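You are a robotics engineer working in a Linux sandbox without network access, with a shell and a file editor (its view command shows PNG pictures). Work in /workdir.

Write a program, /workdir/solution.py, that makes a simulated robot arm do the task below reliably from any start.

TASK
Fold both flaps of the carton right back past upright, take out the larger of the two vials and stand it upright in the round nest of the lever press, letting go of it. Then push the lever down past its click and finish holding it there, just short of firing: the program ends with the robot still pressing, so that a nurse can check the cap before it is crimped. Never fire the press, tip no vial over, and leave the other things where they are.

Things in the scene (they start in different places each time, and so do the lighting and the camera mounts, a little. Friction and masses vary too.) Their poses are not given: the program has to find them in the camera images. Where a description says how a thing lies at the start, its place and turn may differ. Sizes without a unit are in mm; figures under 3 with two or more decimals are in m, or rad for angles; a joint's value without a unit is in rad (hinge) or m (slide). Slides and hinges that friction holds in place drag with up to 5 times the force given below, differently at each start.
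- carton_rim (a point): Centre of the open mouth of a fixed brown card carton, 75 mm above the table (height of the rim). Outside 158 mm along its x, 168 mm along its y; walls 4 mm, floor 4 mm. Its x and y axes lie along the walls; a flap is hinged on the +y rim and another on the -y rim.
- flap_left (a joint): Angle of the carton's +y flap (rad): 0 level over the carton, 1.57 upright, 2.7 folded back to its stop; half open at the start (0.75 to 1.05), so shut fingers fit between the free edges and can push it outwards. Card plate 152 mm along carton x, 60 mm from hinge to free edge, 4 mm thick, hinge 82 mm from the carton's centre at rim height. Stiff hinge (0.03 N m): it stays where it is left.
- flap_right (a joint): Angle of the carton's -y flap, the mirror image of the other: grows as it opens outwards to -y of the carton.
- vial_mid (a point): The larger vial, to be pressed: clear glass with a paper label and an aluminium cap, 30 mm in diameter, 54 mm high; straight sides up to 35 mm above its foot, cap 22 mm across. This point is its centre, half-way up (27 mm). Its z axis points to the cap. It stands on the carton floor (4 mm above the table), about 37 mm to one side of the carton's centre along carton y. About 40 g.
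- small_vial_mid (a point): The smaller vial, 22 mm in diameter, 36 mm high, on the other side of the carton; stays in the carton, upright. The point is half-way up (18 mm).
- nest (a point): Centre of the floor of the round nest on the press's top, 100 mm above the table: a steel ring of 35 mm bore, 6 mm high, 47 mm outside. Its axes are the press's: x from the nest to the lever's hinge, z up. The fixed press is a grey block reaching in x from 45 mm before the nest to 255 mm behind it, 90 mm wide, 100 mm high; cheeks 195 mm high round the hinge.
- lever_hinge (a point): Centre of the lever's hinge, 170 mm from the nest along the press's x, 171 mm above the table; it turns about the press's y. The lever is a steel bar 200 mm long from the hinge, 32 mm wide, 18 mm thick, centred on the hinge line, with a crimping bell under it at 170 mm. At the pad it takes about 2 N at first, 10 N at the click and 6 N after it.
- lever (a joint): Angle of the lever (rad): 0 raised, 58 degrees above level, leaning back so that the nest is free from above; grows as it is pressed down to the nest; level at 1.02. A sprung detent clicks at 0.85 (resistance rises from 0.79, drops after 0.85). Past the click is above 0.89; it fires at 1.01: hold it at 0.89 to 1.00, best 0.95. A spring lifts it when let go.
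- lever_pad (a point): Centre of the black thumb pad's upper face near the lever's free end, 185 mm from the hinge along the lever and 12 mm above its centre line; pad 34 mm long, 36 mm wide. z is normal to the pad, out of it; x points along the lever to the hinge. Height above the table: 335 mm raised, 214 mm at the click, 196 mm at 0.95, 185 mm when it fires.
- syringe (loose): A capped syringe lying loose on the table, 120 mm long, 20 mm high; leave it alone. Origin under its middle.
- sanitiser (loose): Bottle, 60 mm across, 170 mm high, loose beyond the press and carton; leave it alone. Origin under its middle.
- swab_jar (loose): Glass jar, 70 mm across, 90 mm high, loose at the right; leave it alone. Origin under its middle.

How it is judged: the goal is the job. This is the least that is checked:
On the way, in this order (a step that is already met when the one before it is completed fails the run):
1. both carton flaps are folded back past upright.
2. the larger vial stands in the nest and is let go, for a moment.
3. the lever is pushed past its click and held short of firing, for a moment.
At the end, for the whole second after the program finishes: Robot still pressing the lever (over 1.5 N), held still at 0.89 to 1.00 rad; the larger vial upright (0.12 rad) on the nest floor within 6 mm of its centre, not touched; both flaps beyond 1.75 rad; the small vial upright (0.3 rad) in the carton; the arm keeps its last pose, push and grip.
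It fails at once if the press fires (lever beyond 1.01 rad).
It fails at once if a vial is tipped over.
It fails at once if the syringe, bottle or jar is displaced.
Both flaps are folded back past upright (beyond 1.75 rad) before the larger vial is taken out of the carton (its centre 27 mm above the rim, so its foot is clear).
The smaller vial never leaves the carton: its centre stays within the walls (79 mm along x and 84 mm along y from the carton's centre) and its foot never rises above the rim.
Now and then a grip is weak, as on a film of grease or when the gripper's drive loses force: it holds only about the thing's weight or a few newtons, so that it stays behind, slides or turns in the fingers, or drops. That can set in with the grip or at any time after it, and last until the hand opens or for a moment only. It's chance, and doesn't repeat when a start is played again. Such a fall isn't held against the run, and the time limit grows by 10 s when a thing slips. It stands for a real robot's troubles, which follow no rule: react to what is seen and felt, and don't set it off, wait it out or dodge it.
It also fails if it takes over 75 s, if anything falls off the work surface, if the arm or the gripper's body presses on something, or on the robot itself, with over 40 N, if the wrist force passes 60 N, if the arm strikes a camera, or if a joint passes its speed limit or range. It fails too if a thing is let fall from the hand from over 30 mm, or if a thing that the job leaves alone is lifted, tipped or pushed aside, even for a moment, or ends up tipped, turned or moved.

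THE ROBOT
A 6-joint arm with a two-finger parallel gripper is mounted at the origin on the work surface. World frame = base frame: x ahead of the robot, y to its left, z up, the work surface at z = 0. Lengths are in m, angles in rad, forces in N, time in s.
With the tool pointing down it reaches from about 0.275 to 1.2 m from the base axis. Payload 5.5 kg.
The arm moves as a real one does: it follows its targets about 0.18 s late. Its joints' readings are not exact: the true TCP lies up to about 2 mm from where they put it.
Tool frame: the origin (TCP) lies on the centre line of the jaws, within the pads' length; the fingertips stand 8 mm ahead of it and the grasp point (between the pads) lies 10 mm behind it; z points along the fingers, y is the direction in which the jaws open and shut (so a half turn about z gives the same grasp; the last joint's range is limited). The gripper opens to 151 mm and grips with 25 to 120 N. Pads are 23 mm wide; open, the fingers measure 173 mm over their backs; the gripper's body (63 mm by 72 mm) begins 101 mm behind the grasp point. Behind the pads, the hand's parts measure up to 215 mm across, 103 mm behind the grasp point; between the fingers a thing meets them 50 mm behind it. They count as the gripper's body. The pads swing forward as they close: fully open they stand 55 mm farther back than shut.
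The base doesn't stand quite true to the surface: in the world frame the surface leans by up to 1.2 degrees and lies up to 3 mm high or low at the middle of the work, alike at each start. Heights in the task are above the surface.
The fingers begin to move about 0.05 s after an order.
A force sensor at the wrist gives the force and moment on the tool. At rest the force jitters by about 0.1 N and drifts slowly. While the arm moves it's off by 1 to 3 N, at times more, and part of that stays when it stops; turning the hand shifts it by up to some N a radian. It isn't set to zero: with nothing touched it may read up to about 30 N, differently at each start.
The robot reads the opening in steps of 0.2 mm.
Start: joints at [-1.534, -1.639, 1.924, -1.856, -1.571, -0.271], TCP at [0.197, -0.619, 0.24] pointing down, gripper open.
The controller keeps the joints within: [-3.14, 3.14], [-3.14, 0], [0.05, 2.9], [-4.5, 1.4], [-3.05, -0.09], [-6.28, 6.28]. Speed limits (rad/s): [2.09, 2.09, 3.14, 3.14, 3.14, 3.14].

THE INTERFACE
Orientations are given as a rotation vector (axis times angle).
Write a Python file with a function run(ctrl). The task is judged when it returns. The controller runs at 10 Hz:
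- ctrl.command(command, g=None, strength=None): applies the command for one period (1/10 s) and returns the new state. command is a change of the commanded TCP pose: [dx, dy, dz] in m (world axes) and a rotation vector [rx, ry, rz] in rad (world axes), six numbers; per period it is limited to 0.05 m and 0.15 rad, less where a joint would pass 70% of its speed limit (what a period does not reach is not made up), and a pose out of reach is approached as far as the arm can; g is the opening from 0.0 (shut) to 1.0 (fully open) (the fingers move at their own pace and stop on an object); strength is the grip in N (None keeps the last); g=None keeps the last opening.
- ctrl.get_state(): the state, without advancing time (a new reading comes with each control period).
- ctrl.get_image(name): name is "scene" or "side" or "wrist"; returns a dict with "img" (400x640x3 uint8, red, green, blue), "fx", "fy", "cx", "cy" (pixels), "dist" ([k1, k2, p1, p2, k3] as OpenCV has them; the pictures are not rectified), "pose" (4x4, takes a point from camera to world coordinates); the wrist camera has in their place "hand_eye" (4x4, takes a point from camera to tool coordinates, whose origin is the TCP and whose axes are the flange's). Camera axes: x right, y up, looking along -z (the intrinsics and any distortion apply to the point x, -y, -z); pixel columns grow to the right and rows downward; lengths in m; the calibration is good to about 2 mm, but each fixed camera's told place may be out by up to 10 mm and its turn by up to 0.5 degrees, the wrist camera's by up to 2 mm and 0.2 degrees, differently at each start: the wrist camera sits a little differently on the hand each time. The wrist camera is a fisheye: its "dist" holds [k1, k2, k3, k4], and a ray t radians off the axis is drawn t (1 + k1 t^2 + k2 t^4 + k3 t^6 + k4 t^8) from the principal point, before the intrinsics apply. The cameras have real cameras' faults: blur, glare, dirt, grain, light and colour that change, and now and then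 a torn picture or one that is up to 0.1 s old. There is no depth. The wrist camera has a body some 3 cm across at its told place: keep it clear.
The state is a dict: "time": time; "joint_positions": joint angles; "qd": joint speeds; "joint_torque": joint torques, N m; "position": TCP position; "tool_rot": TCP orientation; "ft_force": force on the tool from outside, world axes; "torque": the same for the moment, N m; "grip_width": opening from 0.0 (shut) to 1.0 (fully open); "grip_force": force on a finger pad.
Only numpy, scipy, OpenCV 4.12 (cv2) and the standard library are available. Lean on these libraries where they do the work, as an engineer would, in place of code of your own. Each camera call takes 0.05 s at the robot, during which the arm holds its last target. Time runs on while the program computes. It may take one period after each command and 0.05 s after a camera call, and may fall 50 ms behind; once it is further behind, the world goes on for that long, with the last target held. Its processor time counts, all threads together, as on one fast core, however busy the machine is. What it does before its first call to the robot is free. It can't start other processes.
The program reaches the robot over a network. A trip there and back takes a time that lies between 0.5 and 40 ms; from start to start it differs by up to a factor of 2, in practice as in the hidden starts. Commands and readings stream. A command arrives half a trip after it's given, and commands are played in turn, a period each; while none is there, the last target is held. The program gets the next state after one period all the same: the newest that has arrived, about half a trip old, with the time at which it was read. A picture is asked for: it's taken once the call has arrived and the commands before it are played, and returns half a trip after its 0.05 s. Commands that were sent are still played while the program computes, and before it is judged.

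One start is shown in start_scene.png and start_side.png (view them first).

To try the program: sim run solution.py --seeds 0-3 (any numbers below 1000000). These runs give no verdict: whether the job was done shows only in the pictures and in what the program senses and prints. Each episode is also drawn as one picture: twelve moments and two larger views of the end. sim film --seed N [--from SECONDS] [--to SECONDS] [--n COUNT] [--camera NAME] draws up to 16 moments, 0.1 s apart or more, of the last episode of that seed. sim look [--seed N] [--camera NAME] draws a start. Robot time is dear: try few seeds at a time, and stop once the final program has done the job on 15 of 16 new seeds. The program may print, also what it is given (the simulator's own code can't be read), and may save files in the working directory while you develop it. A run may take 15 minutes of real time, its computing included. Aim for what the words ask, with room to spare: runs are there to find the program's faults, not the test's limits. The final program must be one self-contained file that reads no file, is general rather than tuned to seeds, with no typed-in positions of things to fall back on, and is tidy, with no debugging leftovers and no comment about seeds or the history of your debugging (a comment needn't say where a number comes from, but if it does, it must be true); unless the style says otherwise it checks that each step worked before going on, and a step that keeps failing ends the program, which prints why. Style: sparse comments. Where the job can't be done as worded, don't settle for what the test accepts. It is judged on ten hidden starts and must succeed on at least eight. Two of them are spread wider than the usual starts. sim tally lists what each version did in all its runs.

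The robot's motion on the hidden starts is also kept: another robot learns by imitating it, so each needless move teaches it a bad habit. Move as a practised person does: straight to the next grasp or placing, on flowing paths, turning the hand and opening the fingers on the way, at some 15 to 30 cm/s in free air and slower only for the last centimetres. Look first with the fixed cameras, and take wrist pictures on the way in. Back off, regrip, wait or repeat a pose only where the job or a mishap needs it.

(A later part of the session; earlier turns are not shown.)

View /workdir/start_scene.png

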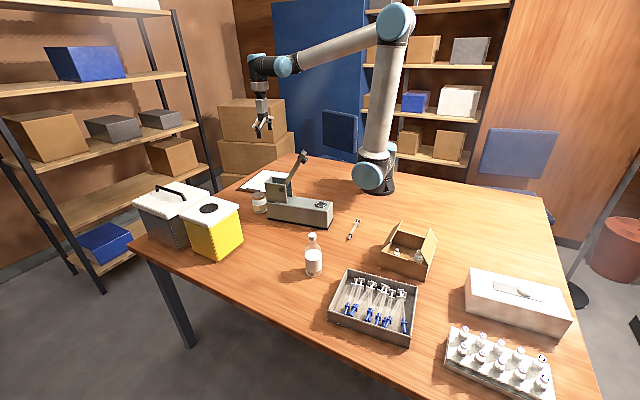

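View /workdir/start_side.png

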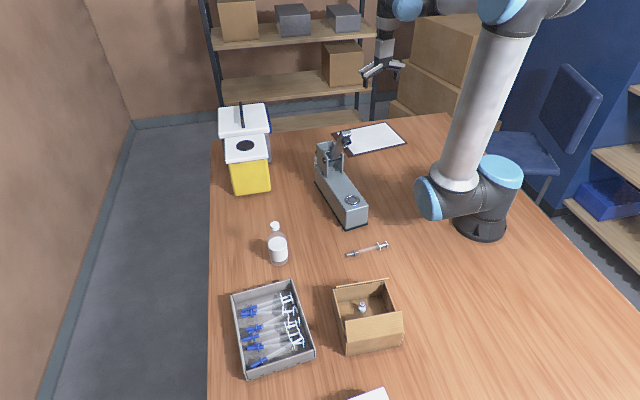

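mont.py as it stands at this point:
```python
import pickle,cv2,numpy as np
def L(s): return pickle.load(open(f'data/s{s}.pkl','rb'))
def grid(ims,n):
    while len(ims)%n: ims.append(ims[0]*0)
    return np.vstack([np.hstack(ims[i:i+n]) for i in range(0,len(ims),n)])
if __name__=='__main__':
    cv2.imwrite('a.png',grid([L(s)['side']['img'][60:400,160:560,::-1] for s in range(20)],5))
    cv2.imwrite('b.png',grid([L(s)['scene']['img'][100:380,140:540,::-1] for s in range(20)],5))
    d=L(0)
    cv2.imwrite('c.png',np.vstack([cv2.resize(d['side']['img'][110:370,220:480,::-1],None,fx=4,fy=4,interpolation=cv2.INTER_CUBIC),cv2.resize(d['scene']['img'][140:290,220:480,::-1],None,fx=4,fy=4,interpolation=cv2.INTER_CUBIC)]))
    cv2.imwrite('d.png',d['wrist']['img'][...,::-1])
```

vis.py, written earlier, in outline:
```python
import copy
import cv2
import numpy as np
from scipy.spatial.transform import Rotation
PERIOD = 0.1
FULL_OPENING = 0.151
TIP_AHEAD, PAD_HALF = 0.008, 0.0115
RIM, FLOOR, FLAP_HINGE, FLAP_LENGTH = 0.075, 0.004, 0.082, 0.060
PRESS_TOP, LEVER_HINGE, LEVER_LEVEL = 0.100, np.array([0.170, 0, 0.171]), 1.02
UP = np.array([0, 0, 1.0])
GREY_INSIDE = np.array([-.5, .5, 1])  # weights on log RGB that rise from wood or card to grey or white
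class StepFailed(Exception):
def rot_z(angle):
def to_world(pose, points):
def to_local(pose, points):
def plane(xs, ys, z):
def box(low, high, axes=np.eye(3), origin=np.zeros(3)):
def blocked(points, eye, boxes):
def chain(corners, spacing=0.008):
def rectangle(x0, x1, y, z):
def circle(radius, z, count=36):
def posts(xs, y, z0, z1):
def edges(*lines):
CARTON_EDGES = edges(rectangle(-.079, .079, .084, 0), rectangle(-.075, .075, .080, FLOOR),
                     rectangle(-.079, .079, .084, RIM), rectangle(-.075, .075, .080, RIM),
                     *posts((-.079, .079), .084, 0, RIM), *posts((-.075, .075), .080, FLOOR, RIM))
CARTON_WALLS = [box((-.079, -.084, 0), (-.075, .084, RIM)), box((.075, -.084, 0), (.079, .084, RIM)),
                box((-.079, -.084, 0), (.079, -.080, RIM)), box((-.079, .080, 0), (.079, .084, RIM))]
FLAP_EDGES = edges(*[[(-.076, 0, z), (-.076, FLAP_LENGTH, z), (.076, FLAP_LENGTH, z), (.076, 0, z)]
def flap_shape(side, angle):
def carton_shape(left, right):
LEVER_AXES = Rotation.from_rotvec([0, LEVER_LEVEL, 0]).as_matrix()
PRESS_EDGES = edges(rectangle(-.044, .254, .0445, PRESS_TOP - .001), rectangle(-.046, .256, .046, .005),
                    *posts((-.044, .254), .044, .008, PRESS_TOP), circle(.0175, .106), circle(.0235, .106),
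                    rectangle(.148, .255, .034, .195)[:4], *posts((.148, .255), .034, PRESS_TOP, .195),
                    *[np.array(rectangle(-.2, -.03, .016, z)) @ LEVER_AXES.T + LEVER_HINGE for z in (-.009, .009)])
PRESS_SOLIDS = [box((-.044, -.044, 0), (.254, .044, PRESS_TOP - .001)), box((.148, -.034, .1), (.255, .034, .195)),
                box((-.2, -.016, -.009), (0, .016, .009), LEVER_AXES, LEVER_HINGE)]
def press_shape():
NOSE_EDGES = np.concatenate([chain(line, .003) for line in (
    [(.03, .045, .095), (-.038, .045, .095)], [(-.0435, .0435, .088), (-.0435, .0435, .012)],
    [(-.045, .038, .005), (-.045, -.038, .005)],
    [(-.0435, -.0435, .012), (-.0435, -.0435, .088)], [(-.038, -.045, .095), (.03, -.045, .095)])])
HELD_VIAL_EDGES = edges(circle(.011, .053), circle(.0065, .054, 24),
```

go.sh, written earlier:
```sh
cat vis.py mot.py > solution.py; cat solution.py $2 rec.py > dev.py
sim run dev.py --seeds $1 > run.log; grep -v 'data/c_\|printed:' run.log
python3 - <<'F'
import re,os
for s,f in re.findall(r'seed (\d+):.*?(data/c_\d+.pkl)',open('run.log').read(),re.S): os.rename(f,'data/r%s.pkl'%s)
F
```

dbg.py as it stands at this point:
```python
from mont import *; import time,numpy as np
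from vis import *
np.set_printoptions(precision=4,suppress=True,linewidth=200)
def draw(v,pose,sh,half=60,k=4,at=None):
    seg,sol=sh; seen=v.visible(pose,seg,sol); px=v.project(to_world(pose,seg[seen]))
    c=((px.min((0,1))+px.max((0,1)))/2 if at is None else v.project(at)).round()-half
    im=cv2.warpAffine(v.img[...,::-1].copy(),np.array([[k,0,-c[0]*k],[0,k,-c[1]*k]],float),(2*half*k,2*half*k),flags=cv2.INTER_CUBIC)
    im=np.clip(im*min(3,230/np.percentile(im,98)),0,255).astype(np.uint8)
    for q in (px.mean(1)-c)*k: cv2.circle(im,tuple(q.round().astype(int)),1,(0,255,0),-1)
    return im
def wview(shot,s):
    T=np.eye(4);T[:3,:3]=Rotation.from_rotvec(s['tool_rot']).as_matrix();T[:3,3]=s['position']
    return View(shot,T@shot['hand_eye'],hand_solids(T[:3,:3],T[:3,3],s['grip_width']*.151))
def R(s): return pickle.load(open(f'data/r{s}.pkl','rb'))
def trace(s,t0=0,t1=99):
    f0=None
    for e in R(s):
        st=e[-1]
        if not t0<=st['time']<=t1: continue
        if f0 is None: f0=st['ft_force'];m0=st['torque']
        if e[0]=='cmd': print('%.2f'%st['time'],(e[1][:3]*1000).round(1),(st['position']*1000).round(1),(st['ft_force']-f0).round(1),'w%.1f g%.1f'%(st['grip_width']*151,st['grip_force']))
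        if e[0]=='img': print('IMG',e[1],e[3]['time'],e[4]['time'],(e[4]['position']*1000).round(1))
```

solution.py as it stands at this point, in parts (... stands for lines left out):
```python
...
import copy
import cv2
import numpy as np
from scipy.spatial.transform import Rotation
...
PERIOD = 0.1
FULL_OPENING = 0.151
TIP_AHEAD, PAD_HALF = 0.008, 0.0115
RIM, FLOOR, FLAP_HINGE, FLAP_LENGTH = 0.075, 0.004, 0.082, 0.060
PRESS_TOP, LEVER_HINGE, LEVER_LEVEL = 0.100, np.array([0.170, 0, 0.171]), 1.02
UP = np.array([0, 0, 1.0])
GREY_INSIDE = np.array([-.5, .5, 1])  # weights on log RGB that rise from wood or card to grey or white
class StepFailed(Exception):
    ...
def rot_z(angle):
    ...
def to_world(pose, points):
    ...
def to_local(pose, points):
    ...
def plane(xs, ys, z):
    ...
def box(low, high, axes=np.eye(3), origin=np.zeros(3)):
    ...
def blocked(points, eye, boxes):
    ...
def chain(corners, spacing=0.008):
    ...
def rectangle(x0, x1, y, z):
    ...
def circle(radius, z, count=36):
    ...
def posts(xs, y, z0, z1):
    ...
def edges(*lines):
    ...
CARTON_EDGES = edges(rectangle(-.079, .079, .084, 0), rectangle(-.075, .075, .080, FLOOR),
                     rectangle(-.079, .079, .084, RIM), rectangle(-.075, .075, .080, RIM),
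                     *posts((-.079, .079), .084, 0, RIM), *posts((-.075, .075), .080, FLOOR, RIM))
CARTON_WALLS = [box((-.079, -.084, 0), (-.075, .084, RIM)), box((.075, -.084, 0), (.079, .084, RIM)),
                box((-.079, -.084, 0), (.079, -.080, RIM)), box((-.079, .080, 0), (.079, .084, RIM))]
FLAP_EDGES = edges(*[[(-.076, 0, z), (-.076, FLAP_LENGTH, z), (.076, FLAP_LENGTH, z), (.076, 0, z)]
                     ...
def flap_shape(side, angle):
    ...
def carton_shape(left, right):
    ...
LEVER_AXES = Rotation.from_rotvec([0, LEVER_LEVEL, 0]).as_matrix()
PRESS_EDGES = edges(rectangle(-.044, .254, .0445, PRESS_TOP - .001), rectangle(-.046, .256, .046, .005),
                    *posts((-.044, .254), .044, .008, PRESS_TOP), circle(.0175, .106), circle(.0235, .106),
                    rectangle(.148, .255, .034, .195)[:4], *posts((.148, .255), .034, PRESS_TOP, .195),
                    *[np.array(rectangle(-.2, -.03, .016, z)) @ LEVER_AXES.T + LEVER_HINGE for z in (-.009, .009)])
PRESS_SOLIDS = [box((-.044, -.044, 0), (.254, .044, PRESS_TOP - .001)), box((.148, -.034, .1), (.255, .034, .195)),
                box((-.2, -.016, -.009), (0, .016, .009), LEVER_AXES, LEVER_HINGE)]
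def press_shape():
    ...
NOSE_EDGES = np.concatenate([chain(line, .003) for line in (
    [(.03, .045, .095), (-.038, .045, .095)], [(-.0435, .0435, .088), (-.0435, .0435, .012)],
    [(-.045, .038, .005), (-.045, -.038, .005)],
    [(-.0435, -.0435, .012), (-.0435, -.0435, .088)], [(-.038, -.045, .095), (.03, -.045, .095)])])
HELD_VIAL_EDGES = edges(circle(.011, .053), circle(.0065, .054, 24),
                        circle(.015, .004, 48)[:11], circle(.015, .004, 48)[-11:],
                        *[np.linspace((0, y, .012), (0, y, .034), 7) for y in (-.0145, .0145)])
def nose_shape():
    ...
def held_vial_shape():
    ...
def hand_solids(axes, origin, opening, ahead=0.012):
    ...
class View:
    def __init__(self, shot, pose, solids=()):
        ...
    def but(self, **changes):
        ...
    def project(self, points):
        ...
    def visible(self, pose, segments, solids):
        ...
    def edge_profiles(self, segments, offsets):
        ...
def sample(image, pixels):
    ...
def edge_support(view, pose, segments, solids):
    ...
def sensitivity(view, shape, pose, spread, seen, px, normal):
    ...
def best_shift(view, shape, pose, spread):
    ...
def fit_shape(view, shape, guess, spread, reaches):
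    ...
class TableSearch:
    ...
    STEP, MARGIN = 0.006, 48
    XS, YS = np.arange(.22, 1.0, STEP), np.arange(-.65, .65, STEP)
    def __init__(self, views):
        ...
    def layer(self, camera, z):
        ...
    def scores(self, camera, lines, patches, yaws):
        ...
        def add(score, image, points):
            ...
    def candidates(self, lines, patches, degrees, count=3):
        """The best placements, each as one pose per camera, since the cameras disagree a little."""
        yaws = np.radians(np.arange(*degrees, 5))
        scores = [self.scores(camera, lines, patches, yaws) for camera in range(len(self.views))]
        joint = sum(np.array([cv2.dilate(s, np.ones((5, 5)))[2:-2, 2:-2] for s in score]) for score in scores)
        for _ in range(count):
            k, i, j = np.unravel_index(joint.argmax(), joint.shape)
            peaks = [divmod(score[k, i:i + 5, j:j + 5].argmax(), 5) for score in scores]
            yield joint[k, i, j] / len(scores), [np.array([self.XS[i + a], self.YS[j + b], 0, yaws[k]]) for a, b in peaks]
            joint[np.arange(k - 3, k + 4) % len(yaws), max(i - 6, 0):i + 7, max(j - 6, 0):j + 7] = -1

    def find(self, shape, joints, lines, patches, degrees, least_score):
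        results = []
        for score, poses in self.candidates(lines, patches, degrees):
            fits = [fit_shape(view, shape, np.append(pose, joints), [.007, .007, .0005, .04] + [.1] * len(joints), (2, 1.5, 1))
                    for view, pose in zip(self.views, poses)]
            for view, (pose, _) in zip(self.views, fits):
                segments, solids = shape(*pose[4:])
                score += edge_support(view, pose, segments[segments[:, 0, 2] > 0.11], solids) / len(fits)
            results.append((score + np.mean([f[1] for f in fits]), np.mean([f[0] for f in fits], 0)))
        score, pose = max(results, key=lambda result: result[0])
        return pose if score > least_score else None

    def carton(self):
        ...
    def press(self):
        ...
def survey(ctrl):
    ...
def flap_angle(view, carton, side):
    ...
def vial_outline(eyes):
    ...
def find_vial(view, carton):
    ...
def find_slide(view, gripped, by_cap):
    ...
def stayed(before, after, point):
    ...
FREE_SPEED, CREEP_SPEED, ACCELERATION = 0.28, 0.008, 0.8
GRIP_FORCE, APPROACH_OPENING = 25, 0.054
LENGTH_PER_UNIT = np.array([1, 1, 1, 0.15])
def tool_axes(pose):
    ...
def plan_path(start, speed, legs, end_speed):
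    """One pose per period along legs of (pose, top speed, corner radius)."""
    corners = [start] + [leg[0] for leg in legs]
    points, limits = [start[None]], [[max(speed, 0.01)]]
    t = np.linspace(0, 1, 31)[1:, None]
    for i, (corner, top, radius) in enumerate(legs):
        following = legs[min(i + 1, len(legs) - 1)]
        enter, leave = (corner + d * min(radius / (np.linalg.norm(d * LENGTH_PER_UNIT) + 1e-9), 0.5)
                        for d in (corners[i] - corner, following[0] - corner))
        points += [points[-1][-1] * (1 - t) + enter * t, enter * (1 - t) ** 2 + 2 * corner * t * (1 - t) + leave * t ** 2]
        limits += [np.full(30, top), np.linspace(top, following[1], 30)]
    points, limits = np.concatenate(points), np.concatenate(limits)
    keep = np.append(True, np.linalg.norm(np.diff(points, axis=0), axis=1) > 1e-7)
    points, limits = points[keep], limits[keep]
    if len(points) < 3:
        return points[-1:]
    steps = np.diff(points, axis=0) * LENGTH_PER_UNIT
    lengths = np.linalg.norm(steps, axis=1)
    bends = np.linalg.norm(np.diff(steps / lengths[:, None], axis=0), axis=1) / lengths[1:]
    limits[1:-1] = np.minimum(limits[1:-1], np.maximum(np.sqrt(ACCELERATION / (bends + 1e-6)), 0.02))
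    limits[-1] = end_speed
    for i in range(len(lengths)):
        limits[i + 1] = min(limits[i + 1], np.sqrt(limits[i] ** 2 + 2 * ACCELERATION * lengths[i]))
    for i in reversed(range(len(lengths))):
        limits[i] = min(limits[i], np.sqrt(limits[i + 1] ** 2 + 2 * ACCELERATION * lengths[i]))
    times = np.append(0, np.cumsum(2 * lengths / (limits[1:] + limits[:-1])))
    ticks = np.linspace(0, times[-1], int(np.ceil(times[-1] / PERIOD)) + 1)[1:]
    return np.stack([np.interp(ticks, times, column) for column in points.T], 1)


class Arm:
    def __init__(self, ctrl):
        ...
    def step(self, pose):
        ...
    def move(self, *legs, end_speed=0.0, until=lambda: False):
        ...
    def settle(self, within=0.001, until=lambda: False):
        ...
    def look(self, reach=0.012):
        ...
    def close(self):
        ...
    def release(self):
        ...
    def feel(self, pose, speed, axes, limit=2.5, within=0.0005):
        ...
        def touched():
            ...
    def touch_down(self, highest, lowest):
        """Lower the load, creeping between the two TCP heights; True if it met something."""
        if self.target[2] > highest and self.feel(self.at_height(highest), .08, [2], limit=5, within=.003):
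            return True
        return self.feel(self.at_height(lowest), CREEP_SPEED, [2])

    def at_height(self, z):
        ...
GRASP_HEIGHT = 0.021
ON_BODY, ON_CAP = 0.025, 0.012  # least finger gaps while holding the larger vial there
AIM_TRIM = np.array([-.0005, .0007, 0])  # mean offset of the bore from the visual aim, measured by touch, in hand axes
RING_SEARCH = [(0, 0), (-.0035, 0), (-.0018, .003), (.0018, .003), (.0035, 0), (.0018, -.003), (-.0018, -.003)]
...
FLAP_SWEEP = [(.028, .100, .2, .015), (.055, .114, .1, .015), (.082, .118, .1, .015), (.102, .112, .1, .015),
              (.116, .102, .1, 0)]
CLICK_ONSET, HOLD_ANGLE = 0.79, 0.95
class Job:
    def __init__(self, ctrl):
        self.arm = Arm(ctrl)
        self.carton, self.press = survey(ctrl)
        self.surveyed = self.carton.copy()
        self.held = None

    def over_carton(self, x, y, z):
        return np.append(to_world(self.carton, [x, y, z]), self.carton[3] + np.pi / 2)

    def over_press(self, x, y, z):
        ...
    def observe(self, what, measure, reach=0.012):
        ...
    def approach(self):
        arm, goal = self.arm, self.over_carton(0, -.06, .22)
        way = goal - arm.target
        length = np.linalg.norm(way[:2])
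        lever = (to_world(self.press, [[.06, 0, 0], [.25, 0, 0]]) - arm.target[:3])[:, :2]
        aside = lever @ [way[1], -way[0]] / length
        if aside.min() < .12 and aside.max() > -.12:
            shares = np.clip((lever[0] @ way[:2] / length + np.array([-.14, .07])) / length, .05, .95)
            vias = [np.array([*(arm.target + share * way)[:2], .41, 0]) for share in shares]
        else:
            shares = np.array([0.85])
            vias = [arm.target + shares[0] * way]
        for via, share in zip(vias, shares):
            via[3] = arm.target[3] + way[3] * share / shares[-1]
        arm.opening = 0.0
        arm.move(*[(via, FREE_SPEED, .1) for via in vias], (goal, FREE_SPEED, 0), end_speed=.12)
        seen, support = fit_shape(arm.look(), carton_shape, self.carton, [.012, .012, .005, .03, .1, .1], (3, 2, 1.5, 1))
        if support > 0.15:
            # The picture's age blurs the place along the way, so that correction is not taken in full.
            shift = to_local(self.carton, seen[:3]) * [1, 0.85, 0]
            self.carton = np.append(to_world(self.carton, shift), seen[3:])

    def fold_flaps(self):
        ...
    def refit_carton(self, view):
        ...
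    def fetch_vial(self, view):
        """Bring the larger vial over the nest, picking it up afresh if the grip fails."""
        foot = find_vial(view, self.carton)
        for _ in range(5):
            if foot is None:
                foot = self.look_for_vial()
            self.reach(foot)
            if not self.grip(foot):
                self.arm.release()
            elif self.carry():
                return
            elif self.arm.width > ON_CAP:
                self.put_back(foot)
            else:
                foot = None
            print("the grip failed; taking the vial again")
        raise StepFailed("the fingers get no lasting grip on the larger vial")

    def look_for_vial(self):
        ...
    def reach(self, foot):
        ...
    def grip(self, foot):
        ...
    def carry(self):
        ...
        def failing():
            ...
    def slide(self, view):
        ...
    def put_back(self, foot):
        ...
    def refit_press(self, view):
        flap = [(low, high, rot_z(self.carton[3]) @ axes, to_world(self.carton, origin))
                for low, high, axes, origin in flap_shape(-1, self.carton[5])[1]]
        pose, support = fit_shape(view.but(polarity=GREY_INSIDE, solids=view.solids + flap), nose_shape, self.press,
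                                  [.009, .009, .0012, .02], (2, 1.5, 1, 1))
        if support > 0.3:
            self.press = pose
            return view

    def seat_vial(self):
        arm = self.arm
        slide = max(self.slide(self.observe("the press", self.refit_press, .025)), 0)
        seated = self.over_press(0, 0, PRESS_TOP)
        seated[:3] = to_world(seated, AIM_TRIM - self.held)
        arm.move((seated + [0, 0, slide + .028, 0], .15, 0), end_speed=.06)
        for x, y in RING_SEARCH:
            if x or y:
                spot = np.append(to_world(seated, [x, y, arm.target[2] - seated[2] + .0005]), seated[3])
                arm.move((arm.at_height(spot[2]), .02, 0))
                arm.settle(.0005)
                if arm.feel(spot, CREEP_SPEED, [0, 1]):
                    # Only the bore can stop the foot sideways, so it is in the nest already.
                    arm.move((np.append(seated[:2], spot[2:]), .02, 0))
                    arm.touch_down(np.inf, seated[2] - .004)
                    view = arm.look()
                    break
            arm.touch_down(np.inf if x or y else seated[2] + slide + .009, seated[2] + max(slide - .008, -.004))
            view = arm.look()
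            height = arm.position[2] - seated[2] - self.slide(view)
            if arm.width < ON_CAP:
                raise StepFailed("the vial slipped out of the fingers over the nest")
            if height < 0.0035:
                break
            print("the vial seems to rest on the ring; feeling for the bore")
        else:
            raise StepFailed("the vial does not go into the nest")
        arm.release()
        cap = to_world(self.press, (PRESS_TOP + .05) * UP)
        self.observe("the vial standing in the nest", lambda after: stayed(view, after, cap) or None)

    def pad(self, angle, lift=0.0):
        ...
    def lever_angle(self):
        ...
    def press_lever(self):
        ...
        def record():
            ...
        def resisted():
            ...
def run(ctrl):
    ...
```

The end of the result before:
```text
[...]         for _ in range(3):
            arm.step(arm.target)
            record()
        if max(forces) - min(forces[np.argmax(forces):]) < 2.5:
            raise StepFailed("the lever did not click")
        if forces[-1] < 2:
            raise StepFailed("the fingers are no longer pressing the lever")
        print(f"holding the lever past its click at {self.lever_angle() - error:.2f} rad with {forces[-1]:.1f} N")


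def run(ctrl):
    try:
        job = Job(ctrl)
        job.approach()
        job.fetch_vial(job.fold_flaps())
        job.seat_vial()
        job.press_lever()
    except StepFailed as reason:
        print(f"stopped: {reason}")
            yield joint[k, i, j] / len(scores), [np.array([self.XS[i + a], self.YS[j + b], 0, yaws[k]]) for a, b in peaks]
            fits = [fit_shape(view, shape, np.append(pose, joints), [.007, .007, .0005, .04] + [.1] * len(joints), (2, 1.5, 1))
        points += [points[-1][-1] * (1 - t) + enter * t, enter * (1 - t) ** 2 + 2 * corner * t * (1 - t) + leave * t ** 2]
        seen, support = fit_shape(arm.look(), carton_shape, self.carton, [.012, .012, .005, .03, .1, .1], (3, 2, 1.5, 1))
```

```bash
cd /workdir; python3 - <<'E'
s=open('solution.py').read()
def r(a,b):
    global s
    assert a in s,a
    s=s.replace(a,b)
r("[.009, .009, .0012, .02]","[.011, .011, .0012, .02]")
r("""            arm.touch_down(np.inf if x or y else seated[2] + slide + .009, seated[2] + max(slide - .008, -.004))
""","""            arm.touch_down(np.inf if x or y else seated[2] + slide + .009, lowest)
""")
r("arm.touch_down(np.inf, seated[2] - .004)","arm.touch_down(np.inf, lowest)")
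r("        arm.move((seated + [0, 0, slide","        lowest = seated[2] + (slide - .008 if arm.width < ON_BODY else -.004)\n        arm.move((seated + [0, 0, slide")
r("""                foot = None
            print("the grip failed; taking the vial again")""","""                foot = None
            print("the vial slipped out; looking for it" if foot is None else "the grip is weak; gripping again")""")
r("""            yield joint[k, i, j] / len(scores), [np.array([self.XS[i + a], self.YS[j + b], 0, yaws[k]]) for a, b in peaks]""","""            poses = [np.array([self.XS[i + a], self.YS[j + b], 0, yaws[k]]) for a, b in peaks]
            yield joint[k, i, j] / len(scores), poses""")
r("np.append(pose, joints), [.007, .007, .0005, .04] + [.1] * len(joints), (2","np.append(pose, joints), spread, (2")
r("        results = []\n","        results, spread = [], [.007, .007, .0005, .04] + [.1] * len(joints)\n")
r("+ enter * t, enter * (1","+ enter * t,\n                   enter * (1")
r("self.carton, [.012, .012","self.carton,\n                                  [.012, .012")
r("""between the two TCP heights; True if it met something.\"\"\"
        if self.target[2] > highest and self.feel(self.at_height(highest), .08, [2], limit=5, within=.003):
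            return True
        return self.feel""","""between the two TCP heights, until it meets something.\"\"\"
        if self.target[2] > highest and self.feel(self.at_height(highest), .08, [2], limit=5, within=.003):
            return
        self.feel""")
open('solution.py','w').write(s)
E
grep -c DBG solution.py; sim run solution.py --seeds 100 | tee f0.log; grep -q holding f0.log && sim run solution.py --seeds 101-107 | tee f1.log | grep -v printed
```

```text
0
seed 100: ran (23.76 s, 0.63 s of it while the program computed)
  peaks (forces smoothed over 0.04 s; joint_speed as a share of its limit): {'wrist_N': 13.26, 'joint_speed': 0.29}
  printed:
    flaps at 2.26 and 2.50 rad
    holding the lever past its click at 0.94 rad with 6.1 N
seed 100 drawn, picture: /workdir/pics/film_87_100.png
1 run
seed 101: ran (23.79 s, 0.68 s of it while the program computed)
  peaks (forces smoothed over 0.04 s; joint_speed as a share of its limit): {'wrist_N': 14.12, 'joint_speed': 0.26}
    flaps at 2.38 and 2.50 rad
    holding the lever past its click at 0.94 rad with 6.1 N
seed 102: ran (24.17 s, 0.63 s of it while the program computed)
  peaks (forces smoothed over 0.04 s; joint_speed as a share of its limit): {'wrist_N': 11.94, 'joint_speed': 0.35}
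    flaps at 2.30 and 2.54 rad
    holding the lever past its click at 0.94 rad with 5.9 N
seed 103: ran (28.79 s, 0.63 s of it while the program computed)
  peaks (forces smoothed over 0.04 s; joint_speed as a share of its limit): {'wrist_N': 17.15, 'joint_speed': 0.29}
    flaps at 2.30 and 2.50 rad
    the grip is weak; gripping again
    holding the lever past its click at 0.94 rad with 6.2 N
seed 104: ran (22.33 s, 0.6 s of it while the program computed)
  peaks (forces smoothed over 0.04 s; joint_speed as a share of its limit): {'wrist_N': 16.5, 'joint_speed': 0.34}
    flaps at 2.34 and 2.54 rad
    holding the lever past its click at 0.95 rad with 6.2 N
seed 105: ran (22.76 s, 0.55 s of it while the program computed)
  peaks (forces smoothed over 0.04 s; joint_speed as a share of its limit): {'wrist_N': 14.31, 'joint_speed': 0.31}
    flaps at 2.30 and 2.54 rad
    holding the lever past its click at 0.94 rad with 6.1 N
seed 106: ran (26.61 s, 0.66 s of it while the program computed)
  peaks (forces smoothed over 0.04 s; joint_speed as a share of its limit): {'wrist_N': 30.1, 'joint_speed': 0.3}
    flaps at 2.22 and 2.58 rad
    the grip is weak; gripping again
    holding the lever past its click at 0.94 rad with 6.2 N
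seed 107: ran (22.72 s, 0.61 s of it while the program computed)
  peaks (forces smoothed over 0.04 s; joint_speed as a share of its limit): {'wrist_N': 14.9, 'joint_speed': 0.27}
    flaps at 2.34 and 2.50 rad
    holding the lever past its click at 0.94 rad with 6.9 N
seed 101 drawn, picture: /workdir/pics/film_94_101.png
seed 102 drawn, picture: /workdir/pics/film_94_102.png
seed 103 drawn, picture: /workdir/pics/film_94_103.png
seed 104 drawn, picture: /workdir/pics/film_94_104.png
seed 105 drawn, picture: /workdir/pics/film_94_105.png
seed 106 drawn, picture: /workdir/pics/film_94_106.png
seed 107 drawn, picture: /workdir/pics/film_94_107.png
7 run
```

```bash
cd /workdir; sim run solution.py --seeds 108-115 | tee f2.log | grep -v 'printed\|drawn'; sim tally | tail -4; python3 - <<'E'
from mont import *; import glob
ims=[]
for s in range(100,116):
    i=cv2.imread(glob.glob(f'pics/film_*_{s}.png')[0])[675:];c=cv2.resize(i[130:430,790:1040],None,fx=1.6,fy=1.6,interpolation=cv2.INTER_CUBIC);cv2.putText(c,str(s),(5,25),0,.8,(0,0,0),2);ims.append(c)
cv2.imwrite('a.png',grid(ims,4))
E
sim film --seed 106 --from 9 --to 20 --n 16 --camera wrist
```

View /workdir/a.png

```text
seed 108: ran (23.69 s, 0.46 s of it while the program computed)
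  peaks (forces smoothed over 0.04 s; joint_speed as a share of its limit): {'wrist_N': 13.28, 'joint_speed': 0.31}
    flaps at 2.22 and 2.62 rad
    holding the lever past its click at 0.94 rad with 5.4 N
seed 109: ran (24.72 s, 0.53 s of it while the program computed)
  peaks (forces smoothed over 0.04 s; joint_speed as a share of its limit): {'wrist_N': 13.06, 'joint_speed': 0.28}
    flaps at 2.42 and 2.46 rad
    the vial seems to rest on the ring; feeling for the bore
    holding the lever past its click at 0.94 rad with 6.5 N
seed 110: ran (23.98 s, 0.57 s of it while the program computed)
  peaks (forces smoothed over 0.04 s; joint_speed as a share of its limit): {'wrist_N': 10.86, 'joint_speed': 0.24}
    flaps at 2.38 and 2.50 rad
    the vial seems to rest on the ring; feeling for the bore
    the vial seems to rest on the ring; feeling for the bore
    the vial seems to rest on the ring; feeling for the bore
    the vial seems to rest on the ring; feeling for the bore
    the vial seems to rest on the ring; feeling for the bore
    the vial seems to rest on the ring; feeling for the bore
    the vial seems to rest on the ring; feeling for the bore
    stopped: the vial does not go into the nest
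seed 111: ran (23.41 s, 0.61 s of it while the program computed)
  peaks (forces smoothed over 0.04 s; joint_speed as a share of its limit): {'wrist_N': 14.27, 'joint_speed': 0.29}
    flaps at 2.34 and 2.54 rad
    holding the lever past its click at 0.95 rad with 5.5 N
seed 112: ran (23.01 s, 0.48 s of it while the program computed)
  peaks (forces smoothed over 0.04 s; joint_speed as a share of its limit): {'wrist_N': 13.26, 'joint_speed': 0.34}
    flaps at 2.34 and 2.54 rad
    holding the lever past its click at 0.95 rad with 6.5 N
seed 113: ran (24.18 s, 0.44 s of it while the program computed)
  peaks (forces smoothed over 0.04 s; joint_speed as a share of its limit): {'wrist_N': 15.77, 'joint_speed': 0.3}
    flaps at 2.34 and 2.50 rad
    holding the lever past its click at 0.94 rad with 5.6 N
seed 114: ran (23.04 s, 0.72 s of it while the program computed)
  peaks (forces smoothed over 0.04 s; joint_speed as a share of its limit): {'wrist_N': 13.02, 'joint_speed': 0.28}
    flaps at 2.30 and 2.50 rad
    holding the lever past its click at 0.94 rad with 5.5 N
seed 115: ran (23.75 s, 0.62 s of it while the program computed)
  peaks (forces smoothed over 0.04 s; joint_speed as a share of its limit): {'wrist_N': 14.83, 'joint_speed': 0.3}
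    flaps at 2.38 and 2.54 rad
    holding the lever past its click at 0.94 rad with 4.8 N
8 run
version 12, dev.py: 1 runs, on seeds 19; peak wrist force 14 N, highest fall 0 mm, largest shift of a thing to be left alone 0 mm
version 13, dev.py: 1 runs, on seeds 20; peak wrist force 17 N, highest fall 0 mm, largest shift of a thing to be left alone 0 mm
version 14, dev.py: 6 runs, on seeds 21-26; peak wrist force 16 N, highest fall 0 mm, largest shift of a thing to be left alone 0 mm
version 15, solution.py as it stands: 16 runs, on seeds 100-115; peak wrist force 30 N, highest fall 0 mm, largest shift of a thing to be left alone 0 mm
picture: /workdir/pics/part_0_106.png
```

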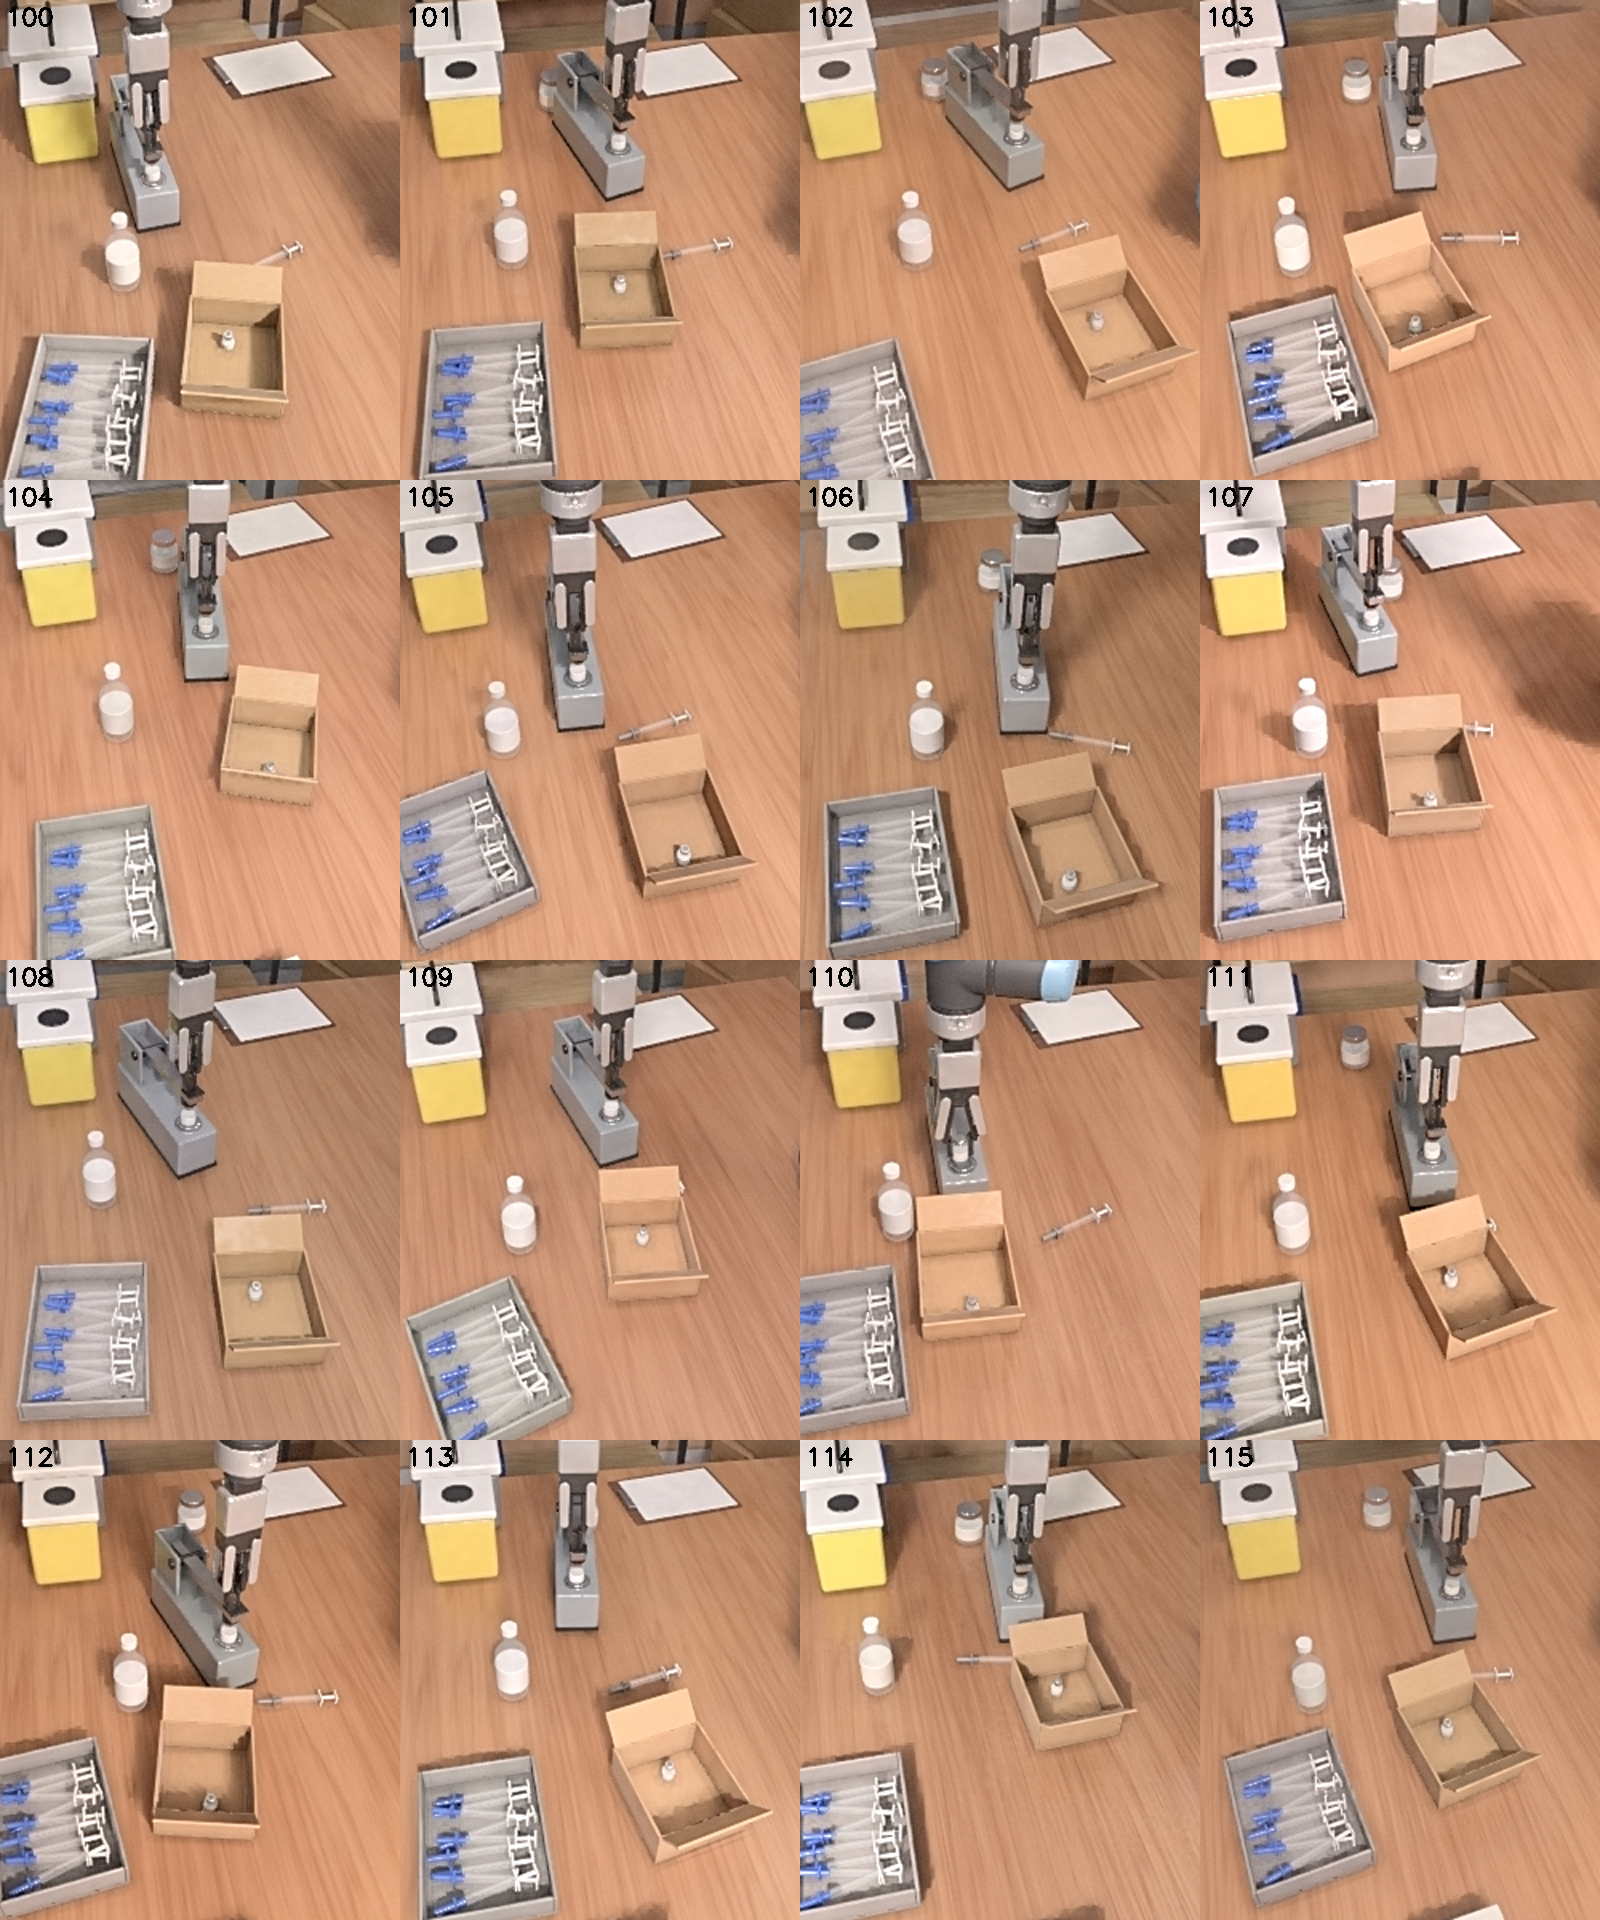

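```bash
cd /workdir; cp solution.py v15.py; sed -i 's/^cat vis.py mot.py > solution.py; //' go.sh; sed -i 's/^from vis import/from solution import/' dbg.py
cat > inj.py <<'E'

_rf = Job.refit_press; _sl = Job.slide
def rf(self, view):
    p = self.press.copy(); r = _rf(self, view); print('DBG press', self.press, p, self.carton, 'held', self.held); return r
def sl(self, view):
    r = _sl(self, view); print('DBG slide %.4f' % r, self.arm.position); return r
Job.refit_press = rf; Job.slide = sl
E
bash go.sh 109-110 inj.py | grep -v 'drawn\|seems'; cat > t9.py <<'E'
from dbg import *
import re
ims=[]
for s,l in zip((109,110),re.findall(r'DBG press.*',open('run.log').read())):
    p,g,c,h=[np.array(x.split(),float) for x in re.findall(r'\[(.*?)\]',l)]
    I=[e for e in R(s) if e[0]=='img'];k=[i for i,e in enumerate(I) if abs(e[3]['position'][2]-.195)<.006][0]
    for e in I[k:k+2]:
        v=wview(e[2],e[3]).but(solids=());ims.append(draw(v,p,(np.concatenate([NOSE_EDGES,edges(circle(.0235,.106))]),[]),60,5,to_world(p,[-.02,0,.1])))
    e=I[k-1];v=wview(e[2],e[3]).but(solids=());H=np.append(e[3]['position'],c[3]+np.pi/2);ims.append(draw(v,np.append(to_world(H,h),H[3]),held_vial_shape(),60,5))
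cv2.imwrite('a.png',grid(ims,3))
E
python3 t9.py
```

View /workdir/a.png

```text
seed 109: ran (26.08 s, 0.72 s of it while the program computed)
  peaks (forces smoothed over 0.04 s; joint_speed as a share of its limit): {'wrist_N': 13.18, 'joint_speed': 0.28}
    flaps at 2.42 and 2.54 rad
    DBG press [ 0.4776 -0.1686 -0.001  -1.4071] [ 0.48   -0.159  -0.001  -1.4098] [ 0.4934  0.1334 -0.001  -0.1472  2.362   2.4032] held [ 0.0004 -0.0023 -0.0215]
    DBG slide -0.0050 [ 0.48   -0.1586  0.1939]
    DBG slide -0.0050 [ 0.4751 -0.1702  0.1194]
    holding the lever past its click at 0.94 rad with 5.9 N
seed 110: ran (25.32 s, 0.72 s of it while the program computed)
  peaks (forces smoothed over 0.04 s; joint_speed as a share of its limit): {'wrist_N': 10.87, 'joint_speed': 0.24}
    flaps at 2.38 and 2.42 rad
    DBG press [ 0.63   -0.0453  0.001  -1.5777] [ 0.6292 -0.0339  0.0014 -1.5835] [ 0.6554  0.172   0.0015 -0.0434  2.3233  2.4689] held [-0.0002 -0.0004 -0.0216]
    DBG slide 0.0000 [ 0.6293 -0.033   0.1963]
    DBG slide -0.0010 [ 0.6295 -0.0458  0.1283]
    DBG slide 0.0000 [ 0.6294 -0.0493  0.1284]
    DBG slide -0.0010 [ 0.6264 -0.0475  0.1284]
    DBG slide -0.0010 [ 0.6264 -0.0439  0.1283]
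    DBG slide -0.0010 [ 0.6294 -0.0421  0.1276]
    DBG slide -0.0010 [ 0.6323 -0.0439  0.1284]
    DBG slide -0.0010 [ 0.6324 -0.0476  0.1284]
    stopped: the vial does not go into the nest
2 run
```

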